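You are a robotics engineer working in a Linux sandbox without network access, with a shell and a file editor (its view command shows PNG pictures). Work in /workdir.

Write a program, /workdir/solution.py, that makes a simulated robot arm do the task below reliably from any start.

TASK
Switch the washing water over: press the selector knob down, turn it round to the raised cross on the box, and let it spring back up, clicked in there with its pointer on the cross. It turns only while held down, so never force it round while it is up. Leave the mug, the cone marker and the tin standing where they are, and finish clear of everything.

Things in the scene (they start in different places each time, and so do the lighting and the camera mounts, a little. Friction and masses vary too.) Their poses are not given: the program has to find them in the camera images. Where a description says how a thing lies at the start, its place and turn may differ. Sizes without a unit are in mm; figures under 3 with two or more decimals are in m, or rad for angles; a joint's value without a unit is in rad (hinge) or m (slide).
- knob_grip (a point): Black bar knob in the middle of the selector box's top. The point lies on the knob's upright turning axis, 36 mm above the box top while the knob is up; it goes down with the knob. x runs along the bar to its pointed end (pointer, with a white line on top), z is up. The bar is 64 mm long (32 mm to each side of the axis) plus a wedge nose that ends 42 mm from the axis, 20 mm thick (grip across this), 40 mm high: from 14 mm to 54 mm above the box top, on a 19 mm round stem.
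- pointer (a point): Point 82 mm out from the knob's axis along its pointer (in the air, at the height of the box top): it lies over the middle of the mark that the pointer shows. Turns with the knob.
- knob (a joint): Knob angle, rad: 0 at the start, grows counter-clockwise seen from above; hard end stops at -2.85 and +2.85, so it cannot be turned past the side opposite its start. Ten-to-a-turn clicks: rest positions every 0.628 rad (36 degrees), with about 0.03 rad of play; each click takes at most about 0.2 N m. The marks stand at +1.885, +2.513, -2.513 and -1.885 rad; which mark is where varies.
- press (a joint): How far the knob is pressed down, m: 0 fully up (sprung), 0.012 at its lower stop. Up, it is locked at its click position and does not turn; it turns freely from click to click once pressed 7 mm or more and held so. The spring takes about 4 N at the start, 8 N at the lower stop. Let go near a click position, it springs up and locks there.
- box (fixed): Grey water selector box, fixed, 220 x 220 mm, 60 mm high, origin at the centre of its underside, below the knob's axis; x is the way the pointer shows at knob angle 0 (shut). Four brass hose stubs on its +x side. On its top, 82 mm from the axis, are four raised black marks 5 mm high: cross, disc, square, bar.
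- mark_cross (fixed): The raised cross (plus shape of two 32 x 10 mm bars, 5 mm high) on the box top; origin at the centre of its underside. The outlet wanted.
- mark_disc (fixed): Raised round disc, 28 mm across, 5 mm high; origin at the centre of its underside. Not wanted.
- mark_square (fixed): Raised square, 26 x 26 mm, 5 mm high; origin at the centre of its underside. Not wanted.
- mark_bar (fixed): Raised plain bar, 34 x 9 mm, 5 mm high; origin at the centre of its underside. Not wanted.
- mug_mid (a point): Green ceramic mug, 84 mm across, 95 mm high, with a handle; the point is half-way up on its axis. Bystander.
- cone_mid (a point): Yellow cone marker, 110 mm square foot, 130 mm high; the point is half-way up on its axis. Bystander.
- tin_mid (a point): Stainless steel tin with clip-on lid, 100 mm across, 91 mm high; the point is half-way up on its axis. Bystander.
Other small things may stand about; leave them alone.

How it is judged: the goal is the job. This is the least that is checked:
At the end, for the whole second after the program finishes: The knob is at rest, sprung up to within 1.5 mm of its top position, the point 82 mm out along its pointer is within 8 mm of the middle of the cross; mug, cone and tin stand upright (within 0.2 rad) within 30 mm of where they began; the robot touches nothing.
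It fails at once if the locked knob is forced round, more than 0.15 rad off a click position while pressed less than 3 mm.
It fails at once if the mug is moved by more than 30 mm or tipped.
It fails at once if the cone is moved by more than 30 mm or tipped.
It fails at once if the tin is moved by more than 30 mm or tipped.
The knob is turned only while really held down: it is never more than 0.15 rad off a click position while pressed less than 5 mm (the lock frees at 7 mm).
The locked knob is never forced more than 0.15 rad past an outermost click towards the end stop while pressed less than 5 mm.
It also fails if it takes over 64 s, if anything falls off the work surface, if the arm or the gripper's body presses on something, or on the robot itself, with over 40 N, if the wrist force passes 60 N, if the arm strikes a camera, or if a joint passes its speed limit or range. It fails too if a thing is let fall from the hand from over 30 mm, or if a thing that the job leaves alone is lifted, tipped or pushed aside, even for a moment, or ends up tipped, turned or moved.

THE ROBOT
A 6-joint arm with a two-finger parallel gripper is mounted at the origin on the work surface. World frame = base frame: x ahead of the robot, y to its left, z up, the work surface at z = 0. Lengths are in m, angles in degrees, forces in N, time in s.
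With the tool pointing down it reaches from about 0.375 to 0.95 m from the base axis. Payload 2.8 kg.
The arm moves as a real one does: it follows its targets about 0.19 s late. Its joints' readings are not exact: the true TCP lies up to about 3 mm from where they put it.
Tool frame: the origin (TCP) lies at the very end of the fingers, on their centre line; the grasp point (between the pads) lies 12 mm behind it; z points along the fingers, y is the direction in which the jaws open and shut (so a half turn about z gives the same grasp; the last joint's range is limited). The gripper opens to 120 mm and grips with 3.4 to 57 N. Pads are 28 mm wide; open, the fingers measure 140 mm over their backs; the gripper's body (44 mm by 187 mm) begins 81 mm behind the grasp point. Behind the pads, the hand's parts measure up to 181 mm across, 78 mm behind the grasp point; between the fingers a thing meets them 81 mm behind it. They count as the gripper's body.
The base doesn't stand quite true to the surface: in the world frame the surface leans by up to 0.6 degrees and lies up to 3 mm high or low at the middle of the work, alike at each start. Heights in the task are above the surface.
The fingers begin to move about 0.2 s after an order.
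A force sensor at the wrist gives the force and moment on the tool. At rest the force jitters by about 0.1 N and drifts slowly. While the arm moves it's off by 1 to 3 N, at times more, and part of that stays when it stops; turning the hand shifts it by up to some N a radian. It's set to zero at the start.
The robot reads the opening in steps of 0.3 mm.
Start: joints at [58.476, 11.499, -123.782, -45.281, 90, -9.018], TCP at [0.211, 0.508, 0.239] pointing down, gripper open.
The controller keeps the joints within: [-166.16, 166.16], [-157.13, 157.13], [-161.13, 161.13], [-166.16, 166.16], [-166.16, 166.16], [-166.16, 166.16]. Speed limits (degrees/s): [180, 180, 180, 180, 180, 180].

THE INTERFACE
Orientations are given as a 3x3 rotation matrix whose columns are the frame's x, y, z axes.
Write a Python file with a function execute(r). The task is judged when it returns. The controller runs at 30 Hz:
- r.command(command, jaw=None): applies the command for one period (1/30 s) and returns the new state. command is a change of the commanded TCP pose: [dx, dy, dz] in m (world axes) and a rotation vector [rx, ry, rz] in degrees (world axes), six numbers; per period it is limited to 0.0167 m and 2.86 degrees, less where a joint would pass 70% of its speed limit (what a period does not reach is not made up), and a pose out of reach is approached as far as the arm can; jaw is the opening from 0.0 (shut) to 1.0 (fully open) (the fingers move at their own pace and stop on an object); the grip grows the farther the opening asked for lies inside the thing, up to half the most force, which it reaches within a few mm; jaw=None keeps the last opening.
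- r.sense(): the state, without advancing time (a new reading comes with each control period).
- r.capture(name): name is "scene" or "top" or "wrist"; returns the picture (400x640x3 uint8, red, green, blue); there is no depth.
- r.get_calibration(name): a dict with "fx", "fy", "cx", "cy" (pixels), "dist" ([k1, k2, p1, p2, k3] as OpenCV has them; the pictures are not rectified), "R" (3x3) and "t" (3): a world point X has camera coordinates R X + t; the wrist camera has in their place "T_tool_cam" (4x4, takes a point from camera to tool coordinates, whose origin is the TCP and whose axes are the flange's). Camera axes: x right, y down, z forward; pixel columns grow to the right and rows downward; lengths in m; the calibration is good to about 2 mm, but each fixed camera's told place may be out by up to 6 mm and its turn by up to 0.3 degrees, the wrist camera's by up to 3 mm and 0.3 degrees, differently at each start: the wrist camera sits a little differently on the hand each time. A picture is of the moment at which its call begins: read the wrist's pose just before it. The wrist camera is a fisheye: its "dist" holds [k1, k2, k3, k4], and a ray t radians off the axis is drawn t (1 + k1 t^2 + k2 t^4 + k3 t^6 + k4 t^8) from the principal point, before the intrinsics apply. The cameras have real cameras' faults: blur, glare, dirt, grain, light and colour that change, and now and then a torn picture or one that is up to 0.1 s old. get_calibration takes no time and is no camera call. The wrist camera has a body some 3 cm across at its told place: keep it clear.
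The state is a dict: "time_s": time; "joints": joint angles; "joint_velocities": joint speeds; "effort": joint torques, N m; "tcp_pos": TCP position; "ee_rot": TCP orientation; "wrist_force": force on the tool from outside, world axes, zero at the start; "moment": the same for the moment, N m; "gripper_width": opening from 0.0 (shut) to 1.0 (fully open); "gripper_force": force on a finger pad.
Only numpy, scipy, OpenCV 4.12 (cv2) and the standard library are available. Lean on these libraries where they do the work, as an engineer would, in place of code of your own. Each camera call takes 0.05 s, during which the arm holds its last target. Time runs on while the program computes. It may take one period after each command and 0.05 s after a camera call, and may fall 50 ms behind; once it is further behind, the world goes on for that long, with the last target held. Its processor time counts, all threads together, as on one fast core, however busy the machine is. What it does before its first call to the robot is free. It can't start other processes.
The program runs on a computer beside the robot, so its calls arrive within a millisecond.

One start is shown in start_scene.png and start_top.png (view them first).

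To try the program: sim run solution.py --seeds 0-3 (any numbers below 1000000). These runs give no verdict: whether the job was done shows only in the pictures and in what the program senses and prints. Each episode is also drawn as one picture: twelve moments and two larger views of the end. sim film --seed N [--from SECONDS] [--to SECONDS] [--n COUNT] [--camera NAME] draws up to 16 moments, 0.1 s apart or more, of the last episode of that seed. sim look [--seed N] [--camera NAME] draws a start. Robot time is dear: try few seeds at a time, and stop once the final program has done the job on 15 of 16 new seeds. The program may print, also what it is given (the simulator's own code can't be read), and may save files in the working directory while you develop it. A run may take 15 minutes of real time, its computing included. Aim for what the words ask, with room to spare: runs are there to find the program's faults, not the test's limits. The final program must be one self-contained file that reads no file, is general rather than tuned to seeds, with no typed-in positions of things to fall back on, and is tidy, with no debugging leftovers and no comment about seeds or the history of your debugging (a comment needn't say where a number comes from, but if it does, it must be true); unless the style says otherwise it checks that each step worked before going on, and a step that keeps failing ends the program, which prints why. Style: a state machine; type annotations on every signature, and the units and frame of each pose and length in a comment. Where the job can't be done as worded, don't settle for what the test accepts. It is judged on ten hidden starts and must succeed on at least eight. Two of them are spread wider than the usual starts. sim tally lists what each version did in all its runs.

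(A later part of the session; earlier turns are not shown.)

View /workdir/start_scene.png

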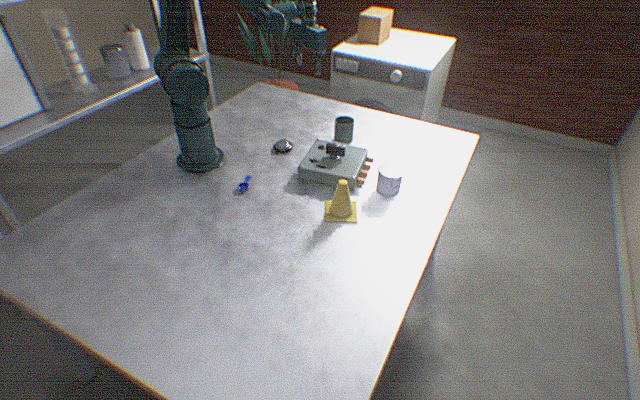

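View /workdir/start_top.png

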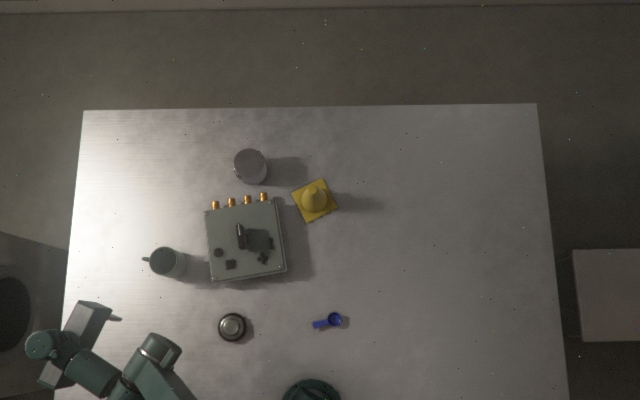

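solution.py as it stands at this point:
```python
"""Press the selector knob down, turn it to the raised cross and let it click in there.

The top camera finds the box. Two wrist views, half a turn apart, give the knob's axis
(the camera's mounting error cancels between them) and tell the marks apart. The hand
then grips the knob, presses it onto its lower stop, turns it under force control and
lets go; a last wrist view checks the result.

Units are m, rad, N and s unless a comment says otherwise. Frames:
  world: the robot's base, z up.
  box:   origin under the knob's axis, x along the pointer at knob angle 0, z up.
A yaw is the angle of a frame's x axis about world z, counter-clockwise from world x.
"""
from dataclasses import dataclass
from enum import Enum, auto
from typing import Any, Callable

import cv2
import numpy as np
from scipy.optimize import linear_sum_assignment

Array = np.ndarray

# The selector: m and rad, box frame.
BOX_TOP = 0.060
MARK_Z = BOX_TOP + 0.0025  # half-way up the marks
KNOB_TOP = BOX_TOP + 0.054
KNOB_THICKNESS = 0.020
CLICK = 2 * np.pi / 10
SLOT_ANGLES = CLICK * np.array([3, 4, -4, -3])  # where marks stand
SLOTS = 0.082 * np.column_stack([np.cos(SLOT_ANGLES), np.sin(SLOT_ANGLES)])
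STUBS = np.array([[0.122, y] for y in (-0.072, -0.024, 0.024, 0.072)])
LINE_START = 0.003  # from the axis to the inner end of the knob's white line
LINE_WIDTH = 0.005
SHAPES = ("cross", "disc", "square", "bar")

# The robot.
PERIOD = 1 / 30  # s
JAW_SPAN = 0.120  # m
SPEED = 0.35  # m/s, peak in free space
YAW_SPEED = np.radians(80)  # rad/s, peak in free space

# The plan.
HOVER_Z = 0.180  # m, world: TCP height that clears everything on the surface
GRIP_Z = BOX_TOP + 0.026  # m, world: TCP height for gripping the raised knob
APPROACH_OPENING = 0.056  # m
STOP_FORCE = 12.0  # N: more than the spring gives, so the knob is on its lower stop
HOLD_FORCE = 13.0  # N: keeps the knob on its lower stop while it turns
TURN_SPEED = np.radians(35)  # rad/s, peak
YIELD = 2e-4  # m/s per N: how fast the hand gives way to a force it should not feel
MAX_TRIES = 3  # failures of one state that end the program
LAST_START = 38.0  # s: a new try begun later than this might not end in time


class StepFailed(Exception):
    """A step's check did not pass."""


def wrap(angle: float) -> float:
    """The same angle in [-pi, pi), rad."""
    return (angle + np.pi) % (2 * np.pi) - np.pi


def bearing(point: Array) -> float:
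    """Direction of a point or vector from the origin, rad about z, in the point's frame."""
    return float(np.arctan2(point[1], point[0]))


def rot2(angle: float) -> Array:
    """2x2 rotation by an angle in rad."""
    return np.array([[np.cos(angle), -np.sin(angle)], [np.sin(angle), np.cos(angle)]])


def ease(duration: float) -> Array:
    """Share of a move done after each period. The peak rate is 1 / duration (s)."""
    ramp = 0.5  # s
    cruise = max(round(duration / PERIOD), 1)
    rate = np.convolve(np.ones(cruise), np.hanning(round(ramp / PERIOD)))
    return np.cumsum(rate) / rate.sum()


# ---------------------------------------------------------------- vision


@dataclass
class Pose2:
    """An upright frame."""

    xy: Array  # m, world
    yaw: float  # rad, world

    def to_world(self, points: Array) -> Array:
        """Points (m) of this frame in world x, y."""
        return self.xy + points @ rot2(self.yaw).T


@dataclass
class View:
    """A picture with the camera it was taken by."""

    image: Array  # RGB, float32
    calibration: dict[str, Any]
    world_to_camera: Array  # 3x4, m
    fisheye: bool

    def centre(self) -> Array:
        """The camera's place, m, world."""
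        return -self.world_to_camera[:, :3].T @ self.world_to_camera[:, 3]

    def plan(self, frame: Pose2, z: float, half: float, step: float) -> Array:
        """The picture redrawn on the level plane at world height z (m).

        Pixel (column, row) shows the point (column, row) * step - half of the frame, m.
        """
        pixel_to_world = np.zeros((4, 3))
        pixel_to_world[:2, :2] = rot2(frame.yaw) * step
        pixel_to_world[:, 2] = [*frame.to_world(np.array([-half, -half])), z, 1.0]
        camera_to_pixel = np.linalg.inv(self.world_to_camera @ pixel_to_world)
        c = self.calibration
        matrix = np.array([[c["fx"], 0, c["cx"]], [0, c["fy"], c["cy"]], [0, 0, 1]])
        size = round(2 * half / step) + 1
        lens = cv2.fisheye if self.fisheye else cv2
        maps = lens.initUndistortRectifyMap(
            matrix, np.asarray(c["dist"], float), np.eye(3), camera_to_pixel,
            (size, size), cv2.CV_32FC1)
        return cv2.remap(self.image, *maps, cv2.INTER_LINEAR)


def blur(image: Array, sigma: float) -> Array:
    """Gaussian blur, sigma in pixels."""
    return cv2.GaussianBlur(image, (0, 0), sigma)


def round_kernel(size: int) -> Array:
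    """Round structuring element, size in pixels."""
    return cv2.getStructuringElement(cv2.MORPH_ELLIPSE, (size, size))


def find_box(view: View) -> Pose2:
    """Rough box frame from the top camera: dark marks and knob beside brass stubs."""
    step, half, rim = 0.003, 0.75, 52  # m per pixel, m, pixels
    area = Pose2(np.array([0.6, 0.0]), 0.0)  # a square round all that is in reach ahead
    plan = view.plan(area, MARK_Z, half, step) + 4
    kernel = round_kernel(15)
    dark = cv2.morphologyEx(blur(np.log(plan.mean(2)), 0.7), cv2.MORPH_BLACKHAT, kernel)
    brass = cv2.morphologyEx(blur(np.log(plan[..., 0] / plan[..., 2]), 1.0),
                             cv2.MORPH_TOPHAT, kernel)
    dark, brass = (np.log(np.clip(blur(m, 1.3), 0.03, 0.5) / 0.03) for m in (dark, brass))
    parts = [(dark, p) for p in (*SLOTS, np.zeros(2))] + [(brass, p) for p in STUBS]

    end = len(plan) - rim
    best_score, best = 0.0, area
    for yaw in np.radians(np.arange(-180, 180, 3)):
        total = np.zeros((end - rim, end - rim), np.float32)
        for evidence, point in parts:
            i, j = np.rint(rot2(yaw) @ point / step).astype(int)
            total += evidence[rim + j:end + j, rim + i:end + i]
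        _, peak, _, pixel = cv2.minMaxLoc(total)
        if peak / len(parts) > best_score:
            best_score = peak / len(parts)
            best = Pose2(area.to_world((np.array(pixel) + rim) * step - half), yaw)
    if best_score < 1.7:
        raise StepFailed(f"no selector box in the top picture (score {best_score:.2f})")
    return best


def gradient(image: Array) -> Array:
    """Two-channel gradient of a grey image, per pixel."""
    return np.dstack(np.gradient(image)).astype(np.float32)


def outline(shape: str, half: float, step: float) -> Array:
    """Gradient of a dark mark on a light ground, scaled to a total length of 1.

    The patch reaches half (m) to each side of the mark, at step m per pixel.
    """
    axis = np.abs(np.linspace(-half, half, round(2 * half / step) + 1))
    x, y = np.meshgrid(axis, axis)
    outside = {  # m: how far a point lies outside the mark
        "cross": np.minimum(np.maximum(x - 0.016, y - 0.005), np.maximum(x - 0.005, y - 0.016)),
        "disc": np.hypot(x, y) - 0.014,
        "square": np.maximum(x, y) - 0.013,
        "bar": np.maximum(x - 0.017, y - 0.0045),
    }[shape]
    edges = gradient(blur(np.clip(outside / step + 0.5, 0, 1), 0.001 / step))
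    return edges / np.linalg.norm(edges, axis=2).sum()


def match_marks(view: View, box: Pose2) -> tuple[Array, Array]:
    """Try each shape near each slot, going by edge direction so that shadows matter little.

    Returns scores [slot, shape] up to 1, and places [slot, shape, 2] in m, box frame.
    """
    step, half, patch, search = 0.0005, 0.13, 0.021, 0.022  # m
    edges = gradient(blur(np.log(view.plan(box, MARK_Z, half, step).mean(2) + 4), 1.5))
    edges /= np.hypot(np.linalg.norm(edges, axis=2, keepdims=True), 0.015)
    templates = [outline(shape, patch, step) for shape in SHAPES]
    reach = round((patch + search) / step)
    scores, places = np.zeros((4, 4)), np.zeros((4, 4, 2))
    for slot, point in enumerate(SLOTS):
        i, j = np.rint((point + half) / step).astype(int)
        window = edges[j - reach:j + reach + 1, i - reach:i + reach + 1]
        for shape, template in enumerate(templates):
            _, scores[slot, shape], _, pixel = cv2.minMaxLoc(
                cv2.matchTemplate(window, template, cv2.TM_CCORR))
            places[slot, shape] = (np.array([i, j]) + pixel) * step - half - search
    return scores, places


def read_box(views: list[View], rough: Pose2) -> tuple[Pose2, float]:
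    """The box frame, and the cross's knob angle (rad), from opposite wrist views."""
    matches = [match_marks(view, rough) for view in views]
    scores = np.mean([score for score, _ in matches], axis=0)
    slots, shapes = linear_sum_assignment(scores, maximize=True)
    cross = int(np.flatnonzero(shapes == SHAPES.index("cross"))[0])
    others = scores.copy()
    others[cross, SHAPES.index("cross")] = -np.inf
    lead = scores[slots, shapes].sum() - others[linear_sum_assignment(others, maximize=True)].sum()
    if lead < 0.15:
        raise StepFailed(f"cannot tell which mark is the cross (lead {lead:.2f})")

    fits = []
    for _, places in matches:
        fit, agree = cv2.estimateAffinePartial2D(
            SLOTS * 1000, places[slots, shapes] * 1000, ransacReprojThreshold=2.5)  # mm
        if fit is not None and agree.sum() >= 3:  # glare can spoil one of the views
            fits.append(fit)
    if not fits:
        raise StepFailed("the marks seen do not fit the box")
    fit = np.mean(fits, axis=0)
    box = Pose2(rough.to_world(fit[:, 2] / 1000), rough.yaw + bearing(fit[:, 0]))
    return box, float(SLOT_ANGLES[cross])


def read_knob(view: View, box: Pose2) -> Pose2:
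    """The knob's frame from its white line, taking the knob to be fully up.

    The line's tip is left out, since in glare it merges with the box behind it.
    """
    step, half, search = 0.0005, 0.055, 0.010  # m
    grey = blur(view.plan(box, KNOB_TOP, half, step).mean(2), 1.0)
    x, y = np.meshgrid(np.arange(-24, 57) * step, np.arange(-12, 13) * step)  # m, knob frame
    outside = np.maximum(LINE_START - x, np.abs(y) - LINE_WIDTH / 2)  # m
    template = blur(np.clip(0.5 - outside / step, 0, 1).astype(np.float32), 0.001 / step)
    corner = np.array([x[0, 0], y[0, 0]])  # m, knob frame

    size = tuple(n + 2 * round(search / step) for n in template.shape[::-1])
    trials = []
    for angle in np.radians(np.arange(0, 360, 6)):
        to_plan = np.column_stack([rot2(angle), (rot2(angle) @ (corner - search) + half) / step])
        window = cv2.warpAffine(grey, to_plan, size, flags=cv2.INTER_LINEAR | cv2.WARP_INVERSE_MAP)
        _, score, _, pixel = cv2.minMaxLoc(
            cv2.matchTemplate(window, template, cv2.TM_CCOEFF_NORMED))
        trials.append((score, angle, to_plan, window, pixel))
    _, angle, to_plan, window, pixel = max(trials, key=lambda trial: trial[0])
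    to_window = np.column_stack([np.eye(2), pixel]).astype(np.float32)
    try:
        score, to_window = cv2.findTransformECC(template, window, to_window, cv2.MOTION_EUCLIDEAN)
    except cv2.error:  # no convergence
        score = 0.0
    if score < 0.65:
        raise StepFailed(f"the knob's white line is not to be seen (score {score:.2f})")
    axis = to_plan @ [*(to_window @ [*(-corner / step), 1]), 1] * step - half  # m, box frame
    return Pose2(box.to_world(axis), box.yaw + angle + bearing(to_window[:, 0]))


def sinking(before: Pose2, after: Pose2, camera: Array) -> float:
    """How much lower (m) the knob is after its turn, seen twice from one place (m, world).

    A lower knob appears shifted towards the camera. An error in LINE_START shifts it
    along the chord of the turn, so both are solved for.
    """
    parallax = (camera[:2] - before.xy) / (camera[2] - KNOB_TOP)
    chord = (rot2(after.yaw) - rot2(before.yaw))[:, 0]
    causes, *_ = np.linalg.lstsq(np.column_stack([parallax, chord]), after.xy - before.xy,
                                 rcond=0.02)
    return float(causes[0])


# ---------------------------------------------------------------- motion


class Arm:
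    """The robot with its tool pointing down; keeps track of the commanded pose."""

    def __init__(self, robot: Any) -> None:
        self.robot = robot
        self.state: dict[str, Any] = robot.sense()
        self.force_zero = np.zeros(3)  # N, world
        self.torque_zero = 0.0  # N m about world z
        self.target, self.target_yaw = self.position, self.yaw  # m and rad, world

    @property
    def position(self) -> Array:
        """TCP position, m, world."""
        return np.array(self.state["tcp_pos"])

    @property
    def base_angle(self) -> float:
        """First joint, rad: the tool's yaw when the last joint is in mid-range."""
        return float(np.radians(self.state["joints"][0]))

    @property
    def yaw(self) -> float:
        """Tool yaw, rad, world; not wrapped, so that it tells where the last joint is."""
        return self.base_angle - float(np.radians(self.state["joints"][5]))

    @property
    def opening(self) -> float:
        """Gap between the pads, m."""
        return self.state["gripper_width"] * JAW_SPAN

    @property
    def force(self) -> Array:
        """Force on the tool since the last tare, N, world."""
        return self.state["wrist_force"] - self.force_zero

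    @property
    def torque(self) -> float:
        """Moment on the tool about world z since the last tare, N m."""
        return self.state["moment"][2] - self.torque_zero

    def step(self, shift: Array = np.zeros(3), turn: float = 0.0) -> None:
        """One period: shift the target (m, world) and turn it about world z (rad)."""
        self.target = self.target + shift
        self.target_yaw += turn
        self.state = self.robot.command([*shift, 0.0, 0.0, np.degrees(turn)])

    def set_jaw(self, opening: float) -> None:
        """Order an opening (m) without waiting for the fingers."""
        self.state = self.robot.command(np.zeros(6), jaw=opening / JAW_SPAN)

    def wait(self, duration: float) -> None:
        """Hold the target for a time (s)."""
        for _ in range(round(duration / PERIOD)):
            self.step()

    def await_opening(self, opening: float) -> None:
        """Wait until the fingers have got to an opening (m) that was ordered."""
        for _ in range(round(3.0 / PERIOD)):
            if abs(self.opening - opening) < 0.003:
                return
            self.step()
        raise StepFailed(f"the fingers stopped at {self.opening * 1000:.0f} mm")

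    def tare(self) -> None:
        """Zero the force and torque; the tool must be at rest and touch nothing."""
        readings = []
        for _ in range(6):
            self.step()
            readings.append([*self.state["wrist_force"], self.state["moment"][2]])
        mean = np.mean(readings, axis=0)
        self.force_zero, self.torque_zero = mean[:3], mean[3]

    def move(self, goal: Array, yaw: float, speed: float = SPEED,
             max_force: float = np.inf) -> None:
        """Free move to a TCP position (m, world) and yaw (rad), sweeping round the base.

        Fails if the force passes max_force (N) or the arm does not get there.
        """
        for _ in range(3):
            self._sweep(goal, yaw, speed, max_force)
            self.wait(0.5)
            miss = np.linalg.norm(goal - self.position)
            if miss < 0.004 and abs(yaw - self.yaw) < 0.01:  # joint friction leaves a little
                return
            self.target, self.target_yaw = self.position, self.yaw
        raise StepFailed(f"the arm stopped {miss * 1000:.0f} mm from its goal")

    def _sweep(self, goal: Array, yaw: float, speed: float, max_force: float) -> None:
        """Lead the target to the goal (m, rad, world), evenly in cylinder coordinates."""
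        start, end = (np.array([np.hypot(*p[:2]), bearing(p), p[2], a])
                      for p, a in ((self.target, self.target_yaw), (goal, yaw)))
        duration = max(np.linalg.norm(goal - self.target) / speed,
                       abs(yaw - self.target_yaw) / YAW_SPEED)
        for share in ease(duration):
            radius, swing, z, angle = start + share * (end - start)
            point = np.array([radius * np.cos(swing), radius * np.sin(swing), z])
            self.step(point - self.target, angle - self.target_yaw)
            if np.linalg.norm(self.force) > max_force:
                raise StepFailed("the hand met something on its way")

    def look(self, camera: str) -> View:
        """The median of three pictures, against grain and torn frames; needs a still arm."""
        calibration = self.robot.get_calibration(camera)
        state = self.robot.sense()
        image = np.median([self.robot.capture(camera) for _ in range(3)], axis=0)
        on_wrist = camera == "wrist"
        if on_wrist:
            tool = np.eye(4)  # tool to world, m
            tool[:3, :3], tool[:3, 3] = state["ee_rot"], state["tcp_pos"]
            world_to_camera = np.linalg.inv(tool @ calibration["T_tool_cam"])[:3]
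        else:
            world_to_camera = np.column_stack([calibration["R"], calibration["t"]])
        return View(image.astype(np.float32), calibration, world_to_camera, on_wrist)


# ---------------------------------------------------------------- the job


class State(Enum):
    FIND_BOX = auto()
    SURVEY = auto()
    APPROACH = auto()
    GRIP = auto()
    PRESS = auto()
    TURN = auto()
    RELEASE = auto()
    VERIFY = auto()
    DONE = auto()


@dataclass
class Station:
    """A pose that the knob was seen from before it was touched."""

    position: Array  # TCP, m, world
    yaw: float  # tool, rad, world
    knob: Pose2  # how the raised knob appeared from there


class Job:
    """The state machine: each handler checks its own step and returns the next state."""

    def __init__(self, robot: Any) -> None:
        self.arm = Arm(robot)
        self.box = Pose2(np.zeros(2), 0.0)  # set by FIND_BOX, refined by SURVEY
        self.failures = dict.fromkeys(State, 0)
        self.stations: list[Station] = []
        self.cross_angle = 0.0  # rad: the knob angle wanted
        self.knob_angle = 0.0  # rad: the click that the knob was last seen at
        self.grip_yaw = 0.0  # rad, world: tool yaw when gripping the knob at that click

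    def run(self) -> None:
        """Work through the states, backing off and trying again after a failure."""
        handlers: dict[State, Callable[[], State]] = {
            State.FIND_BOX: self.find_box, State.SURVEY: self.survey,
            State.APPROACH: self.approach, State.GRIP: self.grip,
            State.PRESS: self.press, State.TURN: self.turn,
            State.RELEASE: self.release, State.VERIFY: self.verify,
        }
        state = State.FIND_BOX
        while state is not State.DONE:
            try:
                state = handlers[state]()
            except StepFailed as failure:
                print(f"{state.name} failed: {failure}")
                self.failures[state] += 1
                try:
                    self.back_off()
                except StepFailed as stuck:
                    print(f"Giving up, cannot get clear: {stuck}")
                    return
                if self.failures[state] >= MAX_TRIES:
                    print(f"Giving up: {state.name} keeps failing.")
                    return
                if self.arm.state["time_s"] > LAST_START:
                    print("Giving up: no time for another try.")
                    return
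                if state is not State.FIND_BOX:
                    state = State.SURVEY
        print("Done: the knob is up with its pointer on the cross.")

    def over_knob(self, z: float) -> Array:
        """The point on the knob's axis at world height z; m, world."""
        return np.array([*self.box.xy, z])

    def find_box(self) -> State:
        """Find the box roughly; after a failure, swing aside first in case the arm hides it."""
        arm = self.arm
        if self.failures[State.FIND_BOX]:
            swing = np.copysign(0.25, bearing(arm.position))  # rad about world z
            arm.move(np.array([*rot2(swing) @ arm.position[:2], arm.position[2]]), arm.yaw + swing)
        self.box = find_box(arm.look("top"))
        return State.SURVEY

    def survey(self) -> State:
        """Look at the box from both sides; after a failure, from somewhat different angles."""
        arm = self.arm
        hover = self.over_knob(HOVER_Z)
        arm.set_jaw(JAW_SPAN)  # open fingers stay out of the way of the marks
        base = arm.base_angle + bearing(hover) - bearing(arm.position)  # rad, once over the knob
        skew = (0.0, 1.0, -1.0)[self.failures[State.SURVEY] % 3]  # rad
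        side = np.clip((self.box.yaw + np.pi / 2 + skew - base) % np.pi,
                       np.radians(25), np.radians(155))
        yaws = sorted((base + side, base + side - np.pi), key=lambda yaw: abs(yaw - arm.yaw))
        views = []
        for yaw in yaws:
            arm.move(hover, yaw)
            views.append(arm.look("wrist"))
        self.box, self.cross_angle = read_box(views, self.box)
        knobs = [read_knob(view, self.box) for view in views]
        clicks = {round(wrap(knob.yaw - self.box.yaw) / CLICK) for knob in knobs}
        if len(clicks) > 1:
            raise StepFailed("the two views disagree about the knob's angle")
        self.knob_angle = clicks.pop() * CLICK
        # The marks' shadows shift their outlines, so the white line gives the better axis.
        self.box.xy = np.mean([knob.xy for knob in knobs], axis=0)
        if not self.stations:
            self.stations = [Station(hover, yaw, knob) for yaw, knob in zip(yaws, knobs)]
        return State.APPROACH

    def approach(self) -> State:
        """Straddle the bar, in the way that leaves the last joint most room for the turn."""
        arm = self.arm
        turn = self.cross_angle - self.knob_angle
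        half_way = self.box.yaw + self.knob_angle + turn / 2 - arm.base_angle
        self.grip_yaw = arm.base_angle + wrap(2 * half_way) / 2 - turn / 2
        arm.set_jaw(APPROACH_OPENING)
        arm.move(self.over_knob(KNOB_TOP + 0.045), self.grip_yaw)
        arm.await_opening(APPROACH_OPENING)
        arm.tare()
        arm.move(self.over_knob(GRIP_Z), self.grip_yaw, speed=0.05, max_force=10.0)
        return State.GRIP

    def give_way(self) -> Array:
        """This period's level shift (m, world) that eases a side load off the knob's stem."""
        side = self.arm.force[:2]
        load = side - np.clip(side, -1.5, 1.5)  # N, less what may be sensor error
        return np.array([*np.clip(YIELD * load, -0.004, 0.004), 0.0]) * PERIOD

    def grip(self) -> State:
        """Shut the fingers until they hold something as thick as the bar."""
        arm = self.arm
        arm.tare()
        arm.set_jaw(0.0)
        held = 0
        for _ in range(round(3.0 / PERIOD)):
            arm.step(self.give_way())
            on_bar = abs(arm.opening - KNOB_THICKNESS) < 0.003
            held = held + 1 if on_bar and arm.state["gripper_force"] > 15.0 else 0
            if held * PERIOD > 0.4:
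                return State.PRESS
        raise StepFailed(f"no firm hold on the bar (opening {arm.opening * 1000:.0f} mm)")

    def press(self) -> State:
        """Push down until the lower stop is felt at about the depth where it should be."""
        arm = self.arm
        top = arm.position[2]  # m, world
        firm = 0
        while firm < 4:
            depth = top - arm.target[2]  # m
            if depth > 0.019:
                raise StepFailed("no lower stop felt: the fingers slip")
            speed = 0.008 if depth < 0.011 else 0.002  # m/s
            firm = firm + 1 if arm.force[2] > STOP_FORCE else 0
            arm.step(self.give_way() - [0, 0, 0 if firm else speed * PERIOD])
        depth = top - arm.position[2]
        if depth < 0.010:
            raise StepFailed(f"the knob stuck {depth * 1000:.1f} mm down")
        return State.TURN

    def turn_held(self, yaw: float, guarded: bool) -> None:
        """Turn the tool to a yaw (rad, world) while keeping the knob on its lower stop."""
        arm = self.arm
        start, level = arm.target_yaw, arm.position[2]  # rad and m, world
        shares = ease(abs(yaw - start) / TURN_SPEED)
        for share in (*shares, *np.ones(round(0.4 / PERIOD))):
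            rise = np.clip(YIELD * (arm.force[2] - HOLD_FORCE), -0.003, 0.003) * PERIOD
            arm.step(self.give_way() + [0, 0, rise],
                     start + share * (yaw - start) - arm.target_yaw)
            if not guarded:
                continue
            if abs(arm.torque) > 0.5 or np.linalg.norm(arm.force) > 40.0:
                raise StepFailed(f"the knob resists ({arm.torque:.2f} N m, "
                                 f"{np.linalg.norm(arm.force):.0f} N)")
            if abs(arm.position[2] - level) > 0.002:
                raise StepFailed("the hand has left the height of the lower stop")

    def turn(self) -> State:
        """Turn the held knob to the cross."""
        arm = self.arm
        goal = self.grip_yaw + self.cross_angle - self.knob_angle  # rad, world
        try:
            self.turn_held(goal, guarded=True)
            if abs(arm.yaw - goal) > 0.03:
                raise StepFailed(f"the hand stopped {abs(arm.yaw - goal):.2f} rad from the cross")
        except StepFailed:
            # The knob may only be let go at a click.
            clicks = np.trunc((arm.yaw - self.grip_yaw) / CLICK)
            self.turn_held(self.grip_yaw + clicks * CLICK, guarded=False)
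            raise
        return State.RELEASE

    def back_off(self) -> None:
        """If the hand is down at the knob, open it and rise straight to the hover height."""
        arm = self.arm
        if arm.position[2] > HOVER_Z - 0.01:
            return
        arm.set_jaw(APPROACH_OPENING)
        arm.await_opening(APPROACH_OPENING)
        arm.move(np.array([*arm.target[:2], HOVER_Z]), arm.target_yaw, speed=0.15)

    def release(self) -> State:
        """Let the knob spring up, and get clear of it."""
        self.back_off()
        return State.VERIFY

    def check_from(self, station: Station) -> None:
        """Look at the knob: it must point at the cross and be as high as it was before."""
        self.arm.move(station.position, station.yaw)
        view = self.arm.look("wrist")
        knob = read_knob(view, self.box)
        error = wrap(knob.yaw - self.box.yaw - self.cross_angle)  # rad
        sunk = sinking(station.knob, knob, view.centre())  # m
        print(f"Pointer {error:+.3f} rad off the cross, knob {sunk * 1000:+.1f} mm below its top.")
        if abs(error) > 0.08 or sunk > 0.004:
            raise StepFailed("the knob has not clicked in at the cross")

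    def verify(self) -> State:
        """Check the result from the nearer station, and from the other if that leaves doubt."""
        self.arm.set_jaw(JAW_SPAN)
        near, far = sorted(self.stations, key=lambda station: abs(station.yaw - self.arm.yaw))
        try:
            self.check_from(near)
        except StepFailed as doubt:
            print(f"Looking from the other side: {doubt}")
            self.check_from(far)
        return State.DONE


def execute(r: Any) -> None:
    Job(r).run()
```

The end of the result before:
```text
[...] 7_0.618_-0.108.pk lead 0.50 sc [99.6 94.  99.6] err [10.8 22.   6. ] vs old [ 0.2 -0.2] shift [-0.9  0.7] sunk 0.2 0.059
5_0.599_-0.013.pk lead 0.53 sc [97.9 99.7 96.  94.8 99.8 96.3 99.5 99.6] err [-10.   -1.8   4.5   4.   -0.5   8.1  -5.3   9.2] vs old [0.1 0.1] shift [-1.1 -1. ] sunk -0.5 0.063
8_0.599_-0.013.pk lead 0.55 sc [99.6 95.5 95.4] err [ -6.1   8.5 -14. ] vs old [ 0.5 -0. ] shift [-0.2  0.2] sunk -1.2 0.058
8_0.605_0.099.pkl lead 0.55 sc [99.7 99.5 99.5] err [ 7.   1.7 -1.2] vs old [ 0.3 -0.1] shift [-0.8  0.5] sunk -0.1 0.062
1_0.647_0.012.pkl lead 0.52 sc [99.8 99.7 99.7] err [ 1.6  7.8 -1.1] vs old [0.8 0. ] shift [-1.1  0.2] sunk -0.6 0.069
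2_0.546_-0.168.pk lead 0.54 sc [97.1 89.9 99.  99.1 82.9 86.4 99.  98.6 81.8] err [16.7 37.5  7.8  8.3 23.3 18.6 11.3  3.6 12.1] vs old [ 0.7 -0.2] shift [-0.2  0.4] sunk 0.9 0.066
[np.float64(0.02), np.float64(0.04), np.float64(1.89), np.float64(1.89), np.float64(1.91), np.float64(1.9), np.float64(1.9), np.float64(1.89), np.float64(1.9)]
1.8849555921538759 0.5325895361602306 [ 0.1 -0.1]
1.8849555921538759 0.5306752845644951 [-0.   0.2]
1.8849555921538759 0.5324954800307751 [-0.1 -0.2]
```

```bash
cd /workdir; sed -i 's/LINE_START = 0.003 /LINE_START = 0.0035 /' solution.py; cat > stress.py <<'E'
import pickle,glob,numpy as np,solution as S,cv2
rng=np.random.default_rng(0)
fx={'x1.3':lambda i:i*1.3,'x1.8':lambda i:i*1.8,'veil':lambda i:i*.35+165,'dark':lambda i:i*.25+rng.normal(0,3,i.shape),'blur':lambda i:S.blur(i,1.8)}
res={k:[] for k in fx}
for f in sorted(glob.glob('d/r_*')):
    L,V0=pickle.load(open(f,'rb'))
    def go(g):
        V=[S.View(np.clip(g(v[0].astype(np.float32)),0,255).astype(np.float32),*v[1:]) for v in V0[:3]]
        try: b=S.find_box(V[0]);tag='' if g is idn or np.linalg.norm(b.xy-ref[3].xy)<.015 else 'BADTOP'
        except S.StepFailed: b=ref[3];tag='notop:'
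        box,a=S.read_box(V[1:3],b);K=[S.read_knob(v,box) for v in V[1:]]
        return a,(K[0].xy+K[1].xy)/2,[round(S.wrap(k.yaw-box.yaw)/S.CLICK) for k in K],b,tag,box.yaw
    idn=lambda i:i;ref=go(idn)
    for k,g in fx.items():
        try: r=go(g);res[k].append(r[4]+(f'{np.linalg.norm(r[1]-ref[1])*1e3:.1f}/{abs(r[5]-ref[5])*57.3:.1f}' if r[0]==ref[0] and r[2]==[0,0] else f'WRONG{r[0]==ref[0]}{r[2]}'))
        except S.StepFailed as e: res[k].append('fail('+str(e)[:12]+')')
for k in res: print(k,*res[k])
E
python3 stress.py
```

```text
x1.3 0.2/0.0 0.0/0.1 0.1/0.0 0.5/0.1 0.2/0.0 0.0/0.0 0.0/0.0 0.0/0.0 0.0/0.0 0.0/0.0 0.1/0.0 fail(the knob's w)
x1.8 0.9/0.6 0.4/0.1 0.3/0.1 0.6/0.5 0.7/0.1 0.1/0.0 0.0/0.0 0.0/0.0 0.1/0.0 0.1/0.0 0.3/0.0 fail(cannot tell )
veil notop:0.0/0.2 notop:0.0/0.1 notop:0.0/0.1 notop:0.0/0.1 notop:0.0/0.2 notop:0.0/0.2 notop:0.0/0.1 notop:0.0/0.2 notop:0.0/0.0 notop:0.0/0.0 notop:0.0/0.0 notop:0.0/0.0
dark 0.1/0.1 0.0/0.1 0.0/0.1 0.0/0.1 0.0/0.0 0.0/0.0 0.1/0.0 0.1/0.1 0.0/0.0 0.0/0.0 0.1/0.0 0.1/0.4
blur 0.4/0.0 0.3/0.0 0.3/0.1 0.2/0.0 0.4/0.1 0.2/0.0 0.1/0.1 fail(the knob's w) 0.1/0.0 0.2/0.0 0.3/0.0 0.6/0.6
```

```bash
cd /workdir; python3 - <<'E'
s=open('solution.py').read()
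def rep(a,b):
    global s
    assert s.count(a)==1,a
    s=s.replace(a,b)
rep("""    best_score, best = 0.0, area
""","""    offsets = np.arange(rim, end) * step - half  # m
    radius = np.hypot(*np.meshgrid(area.xy[0] + offsets, area.xy[1] + offsets))  # m, from the base
    in_reach = ((radius > REACH[0]) & (radius < REACH[1])).astype(np.uint8)
    best_score, best = 0.0, area
""")
rep("cv2.minMaxLoc(total)","cv2.minMaxLoc(total, in_reach)")
rep("best = Pose2(area.to_world((np.array(pixel) + rim) * step - half), yaw)","best = Pose2(area.to_world(offsets[list(pixel)]), yaw)")
rep("JAW_SPAN = 0.120  # m\n","JAW_SPAN = 0.120  # m\nREACH = (0.35, 0.95)  # m from the base axis\n")
rep("best_score < 1.7","best_score < 0.8")
open('solution.py','w').write(s)
E
python3 stress.py; awk 'length>100' solution.py
```

```text
x1.3 0.2/0.0 0.0/0.1 0.1/0.0 0.5/0.1 0.2/0.0 0.0/0.0 0.0/0.0 0.0/0.0 0.0/0.0 0.0/0.0 0.1/0.0 fail(the knob's w)
x1.8 0.9/0.6 0.4/0.1 0.3/0.1 0.6/0.5 0.7/0.1 0.1/0.0 0.0/0.0 0.0/0.0 0.1/0.0 0.1/0.0 0.3/0.0 fail(cannot tell )
veil 0.0/0.2 0.0/0.1 notop:0.0/0.1 notop:0.0/0.1 notop:0.0/0.2 0.0/0.1 notop:0.0/0.1 0.0/0.1 0.0/0.2 0.0/0.2 notop:0.0/0.0 0.0/0.6
dark 0.1/0.1 0.0/0.1 0.0/0.1 0.0/0.1 0.0/0.0 0.0/0.0 0.1/0.0 0.1/0.1 0.0/0.0 0.0/0.0 0.1/0.0 0.1/0.4
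blur 0.4/0.0 0.3/0.0 0.3/0.1 0.2/0.0 0.4/0.1 0.2/0.0 0.1/0.1 fail(the knob's w) 0.1/0.0 0.2/0.0 0.3/0.0 0.6/0.6
```

```bash
cd /workdir; sim run solution.py --seeds 5007 | grep -v drawn; sim run solution.py --seeds 7000-7007
```

```text
seed 5007: ran (25.09 s, 0.16 s of it while the program computed)
  peaks (forces smoothed over 0.04 s; joint_speed as a share of its limit): {'wrist_N': 16.98, 'joint_speed': 0.44}
  printed:
    Pointer +0.009 rad off the cross, knob +1.3 mm below its top.
    Done: the knob is up with its pointer on the cross.
1 run
seed 7000: ran (28.49 s, 0.19 s of it while the program computed)
  peaks (forces smoothed over 0.04 s; joint_speed as a share of its limit): {'wrist_N': 23.1, 'joint_speed': 0.44}
  printed:
    Pointer +0.003 rad off the cross, knob -0.6 mm below its top.
    Done: the knob is up with its pointer on the cross.
seed 7001: ran (24.8 s, 0.17 s of it while the program computed)
  peaks (forces smoothed over 0.04 s; joint_speed as a share of its limit): {'wrist_N': 24.08, 'joint_speed': 0.45}
  printed:
    Pointer +0.001 rad off the cross, knob -0.9 mm below its top.
    Done: the knob is up with its pointer on the cross.
seed 7002: ran (24.42 s, 0.26 s of it while the program computed)
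  peaks (forces smoothed over 0.04 s; joint_speed as a share of its limit): {'wrist_N': 17.16, 'joint_speed': 0.45}
  printed:
    Pointer -0.004 rad off the cross, knob +0.4 mm below its top.
    Done: the knob is up with its pointer on the cross.
seed 7003: ran (24.79 s, 0.23 s of it while the program computed)
  peaks (forces smoothed over 0.04 s; joint_speed as a share of its limit): {'wrist_N': 17.23, 'joint_speed': 0.44}
  printed:
    Pointer -0.001 rad off the cross, knob -1.1 mm below its top.
    Done: the knob is up with its pointer on the cross.
seed 7004: ran (26.45 s, 0.12 s of it while the program computed)
  peaks (forces smoothed over 0.04 s; joint_speed as a share of its limit): {'wrist_N': 17.76, 'joint_speed': 0.45}
  printed:
    Pointer -0.002 rad off the cross, knob +0.7 mm below its top.
    Done: the knob is up with its pointer on the cross.
seed 7005: ran (24.43 s, 0.17 s of it while the program computed)
  peaks (forces smoothed over 0.04 s; joint_speed as a share of its limit): {'wrist_N': 19.44, 'joint_speed': 0.44}
  printed:
    Pointer -0.002 rad off the cross, knob -1.2 mm below its top.
    Done: the knob is up with its pointer on the cross.
seed 7006: ran (26.18 s, 0.18 s of it while the program computed)
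  peaks (forces smoothed over 0.04 s; joint_speed as a share of its limit): {'wrist_N': 16.07, 'joint_speed': 0.45}
  printed:
    Pointer -0.009 rad off the cross, knob +0.8 mm below its top.
    Done: the knob is up with its pointer on the cross.
seed 7007: ran (24.22 s, 0.12 s of it while the program computed)
  peaks (forces smoothed over 0.04 s; joint_speed as a share of its limit): {'wrist_N': 19.69, 'joint_speed': 0.44}
  printed:
    Pointer +0.002 rad off the cross, knob -0.3 mm below its top.
    Done: the knob is up with its pointer on the cross.
seed 7000 drawn, picture: /workdir/pics/film_33_7000.png
seed 7001 drawn, picture: /workdir/pics/film_33_7001.png
seed 7002 drawn, picture: /workdir/pics/film_33_7002.png
seed 7003 drawn, picture: /workdir/pics/film_33_7003.png
seed 7004 drawn, picture: /workdir/pics/film_33_7004.png
seed 7005 drawn, picture: /workdir/pics/film_33_7005.png
seed 7006 drawn, picture: /workdir/pics/film_33_7006.png
seed 7007 drawn, picture: /workdir/pics/film_33_7007.png
8 run
```

```bash
cd /workdir; sim run solution.py --seeds 7008-7015 | grep -v drawn; python3 -c "
import cv2,glob,numpy as np
I=[cv2.imread(glob.glob(f'pics/film_*_{s}.png')[0]) for s in range(7000,7016)]
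W=[cv2.resize(i[790:980,205:405],None,fx=2,fy=2,interpolation=cv2.INTER_CUBIC) for i in I]
cv2.imwrite('m.png',np.vstack([np.hstack(W[k:k+4]) for k in range(0,16,4)]))
W=[np.hstack([cv2.resize(i[y:y+225,x:x+300][50:200,70:240],None,fx=1.4,fy=1.4) for y,x in((0,0),(450,900))]) for i in I]
cv2.imwrite('m2.png',np.vstack([np.hstack(W[k:k+4]) for k in range(0,16,4)]))"; sim tally
```

View /workdir/m.png

View /workdir/m2.png

```text
seed 7008: ran (23.99 s, 0.12 s of it while the program computed)
  peaks (forces smoothed over 0.04 s; joint_speed as a share of its limit): {'wrist_N': 17.25, 'joint_speed': 0.45}
  printed:
    Pointer -0.014 rad off the cross, knob +0.3 mm below its top.
    Done: the knob is up with its pointer on the cross.
seed 7009: ran (25.77 s, 0.17 s of it while the program computed)
  peaks (forces smoothed over 0.04 s; joint_speed as a share of its limit): {'wrist_N': 15.17, 'joint_speed': 0.45}
  printed:
    Pointer +0.004 rad off the cross, knob -0.4 mm below its top.
    Done: the knob is up with its pointer on the cross.
seed 7010: ran (25.09 s, 0.12 s of it while the program computed)
  peaks (forces smoothed over 0.04 s; joint_speed as a share of its limit): {'wrist_N': 21.96, 'joint_speed': 0.44}
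  printed:
    Pointer -0.003 rad off the cross, knob -0.2 mm below its top.
    Done: the knob is up with its pointer on the cross.
seed 7011: ran (26.21 s, 0.17 s of it while the program computed)
  peaks (forces smoothed over 0.04 s; joint_speed as a share of its limit): {'wrist_N': 16.78, 'joint_speed': 0.45}
  printed:
    Pointer -0.006 rad off the cross, knob +0.8 mm below its top.
    Done: the knob is up with its pointer on the cross.
seed 7012: ran (24.81 s, 0.14 s of it while the program computed)
  peaks (forces smoothed over 0.04 s; joint_speed as a share of its limit): {'wrist_N': 19.55, 'joint_speed': 0.44}
  printed:
    Pointer -0.002 rad off the cross, knob -0.5 mm below its top.
    Done: the knob is up with its pointer on the cross.
seed 7013: ran (26.01 s, 0.14 s of it while the program computed)
  peaks (forces smoothed over 0.04 s; joint_speed as a share of its limit): {'wrist_N': 19.29, 'joint_speed': 0.45}
  printed:
    Pointer -0.007 rad off the cross, knob -0.9 mm below its top.
    Done: the knob is up with its pointer on the cross.
seed 7014: ran (24.57 s, 0.14 s of it while the program computed)
  peaks (forces smoothed over 0.04 s; joint_speed as a share of its limit): {'wrist_N': 24.47, 'joint_speed': 0.44}
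  printed:
    Pointer +0.003 rad off the cross, knob +0.6 mm below its top.
    Done: the knob is up with its pointer on the cross.
seed 7015: ran (25.02 s, 0.16 s of it while the program computed)
  peaks (forces smoothed over 0.04 s; joint_speed as a share of its limit): {'wrist_N': 18.41, 'joint_speed': 0.45}
  printed:
    Pointer +0.001 rad off the cross, knob -0.5 mm below its top.
    Done: the knob is up with its pointer on the cross.
8 run
version 1, p0.py: 1 runs, on seeds 1; peak wrist force 1 N, highest fall 0 mm, largest shift of a thing to be left alone 0 mm
version 2, p1.py: 3 runs, on seeds 2,5-6; peak wrist force 1 N, highest fall 0 mm, largest shift of a thing to be left alone 0 mm
version 3, dev.py: 4 runs, on seeds 0,2,4,7; peak wrist force 20 N, highest fall 0 mm, largest shift of a thing to be left alone 0 mm
version 4, dev.py: 3 runs, on seeds 115,119,122; peak wrist force 32 N, highest fall 0 mm, largest shift of a thing to be left alone 0 mm
version 5, inj.py: 1 runs, on seeds 102; peak wrist force 31 N, highest fall 0 mm, largest shift of a thing to be left alone 0 mm
version 6, dev.py: 3 runs, on seeds 4,102,119; peak wrist force 26 N, highest fall 0 mm, largest shift of a thing to be left alone 0 mm
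version 7, solution.py: 8 runs, on seeds 5000-5007; peak wrist force 24 N, highest fall 0 mm, largest shift of a thing to be left alone 0 mm
version 8, dev.py: 1 runs, on seeds 5007; peak wrist force 16 N, highest fall 0 mm, largest shift of a thing to be left alone 0 mm
version 9, solution.py as it stands: 17 runs, on seeds 5007,7000-7015; peak wrist force 24 N, highest fall 0 mm, largest shift of a thing to be left alone 0 mm
```

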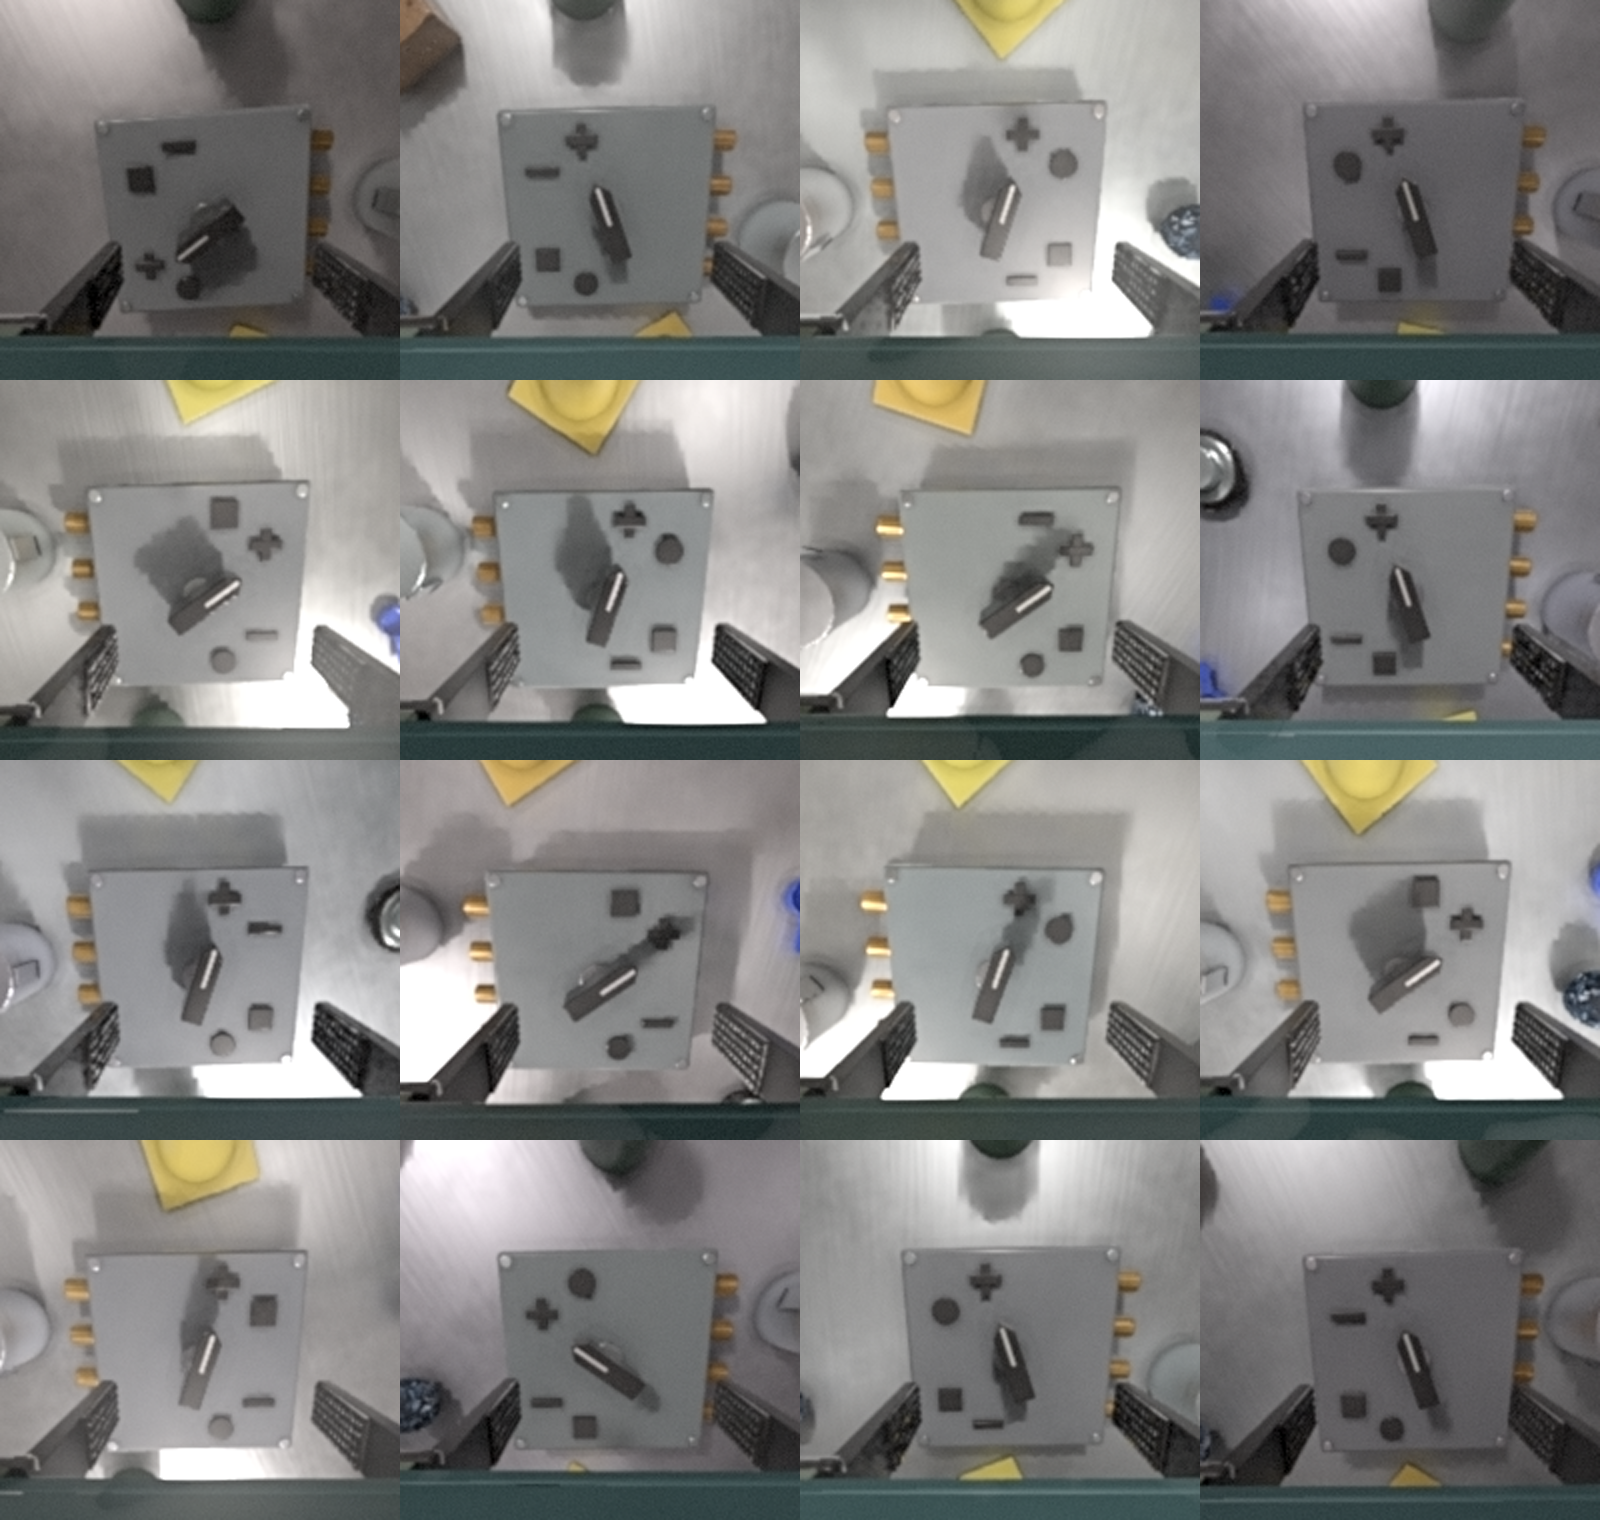

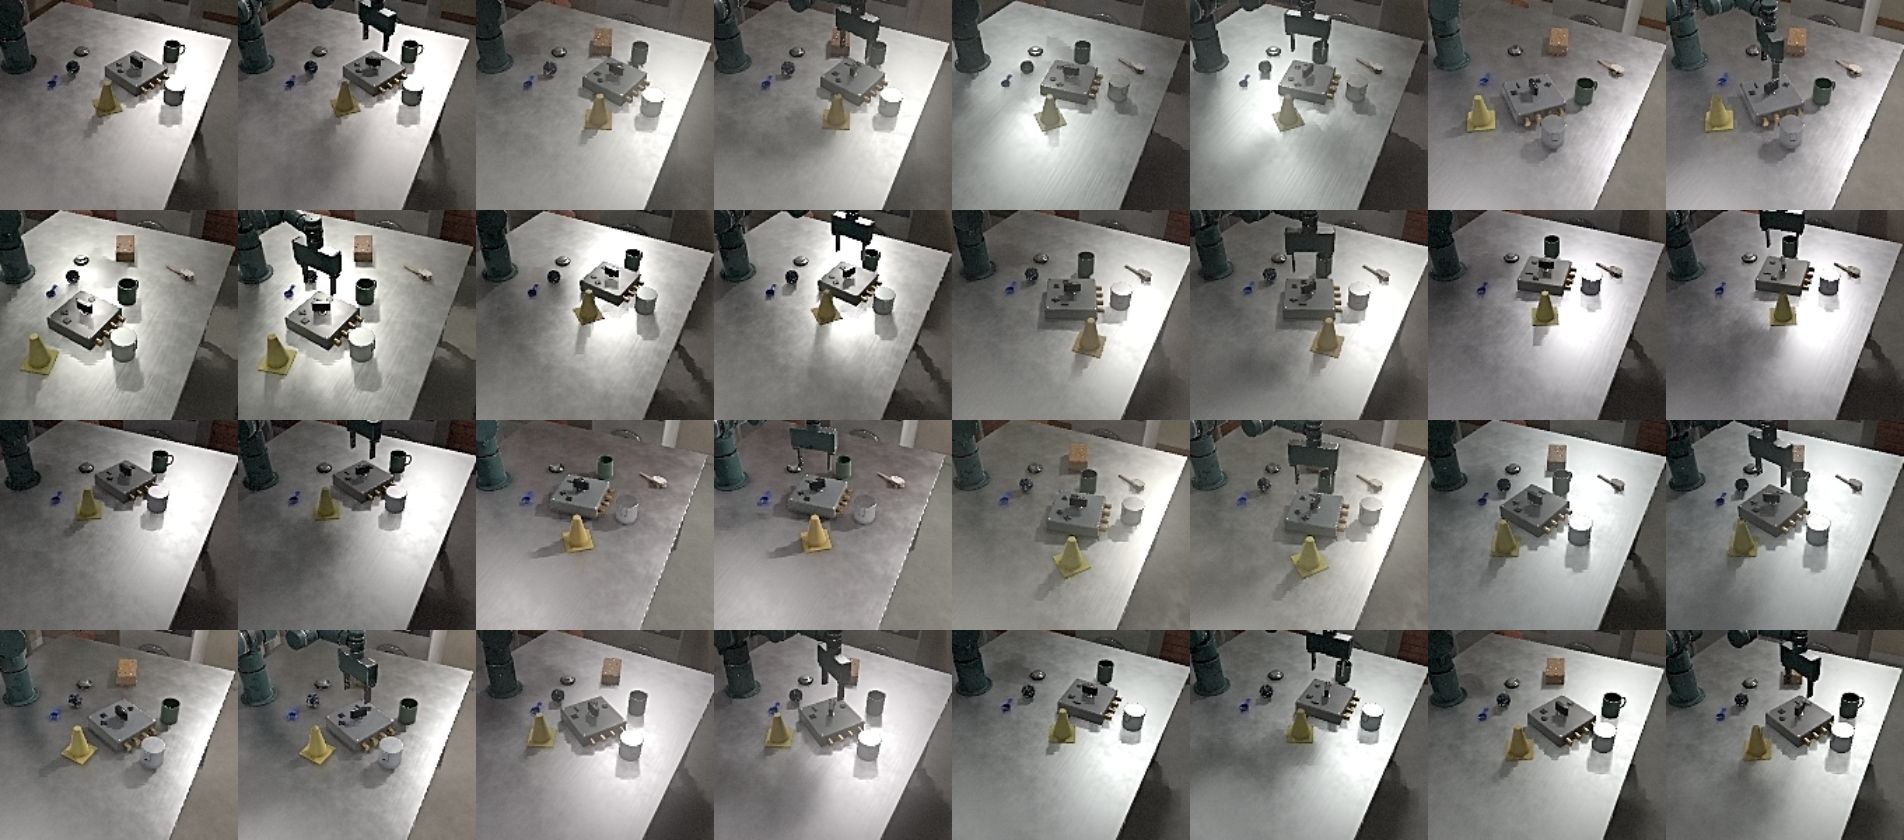

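```bash
cd /workdir; rm -rf d __pycache__ m.png m2.png p0.py p1.py v.py off*.py s2.py old.py dev.py inj.py tail.py plot.py ana.py miss.py dbg.py stress.py; grep -nEi "seed|pickle|open\(|debug" solution.py; sed -n 1,58p solution.py; ls
```

```text
"""Press the selector knob down, turn it to the raised cross and let it click in there.

The top camera finds the box. Two wrist views, half a turn apart, give the knob's axis
(the camera's mounting error cancels between them) and tell the marks apart. The hand
then grips the knob, presses it onto its lower stop, turns it under force control and
lets go; a last wrist view checks the result.

Units are m, rad, N and s unless a comment says otherwise. Frames:
  world: the robot's base, z up.
  box:   origin under the knob's axis, x along the pointer at knob angle 0, z up.
A yaw is the angle of a frame's x axis about world z, counter-clockwise from world x.
"""
from dataclasses import dataclass
from enum import Enum, auto
from typing import Any, Callable

import cv2
import numpy as np
from scipy.optimize import linear_sum_assignment

Array = np.ndarray

# The selector: m and rad, box frame.
BOX_TOP = 0.060
MARK_Z = BOX_TOP + 0.0025  # half-way up the marks
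KNOB_TOP = BOX_TOP + 0.054
KNOB_THICKNESS = 0.020
CLICK = 2 * np.pi / 10
SLOT_ANGLES = CLICK * np.array([3, 4, -4, -3])  # where marks stand
SLOTS = 0.082 * np.column_stack([np.cos(SLOT_ANGLES), np.sin(SLOT_ANGLES)])
STUBS = np.array([[0.122, y] for y in (-0.072, -0.024, 0.024, 0.072)])
LINE_START = 0.0035  # from the axis to the inner end of the knob's white line
LINE_WIDTH = 0.005
SHAPES = ("cross", "disc", "square", "bar")

# The robot.
PERIOD = 1 / 30  # s
JAW_SPAN = 0.120  # m
REACH = (0.35, 0.95)  # m from the base axis
SPEED = 0.35  # m/s, peak in free space
YAW_SPEED = np.radians(80)  # rad/s, peak in free space

# The plan.
HOVER_Z = 0.180  # m, world: TCP height that clears everything on the surface
GRIP_Z = BOX_TOP + 0.026  # m, world: TCP height for gripping the raised knob
APPROACH_OPENING = 0.056  # m
STOP_FORCE = 12.0  # N: more than the spring gives, so the knob is on its lower stop
HOLD_FORCE = 13.0  # N: keeps the knob on its lower stop while it turns
TURN_SPEED = np.radians(35)  # rad/s, peak
YIELD = 2e-4  # m/s per N: how fast the hand gives way to a force it should not feel
MAX_TRIES = 3  # failures of one state that end the program
LAST_START = 38.0  # s: a new try begun later than this might not end in time


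class StepFailed(Exception):
    """A step's check did not pass."""


pics
solution.py
start_scene.png
start_top.png
```

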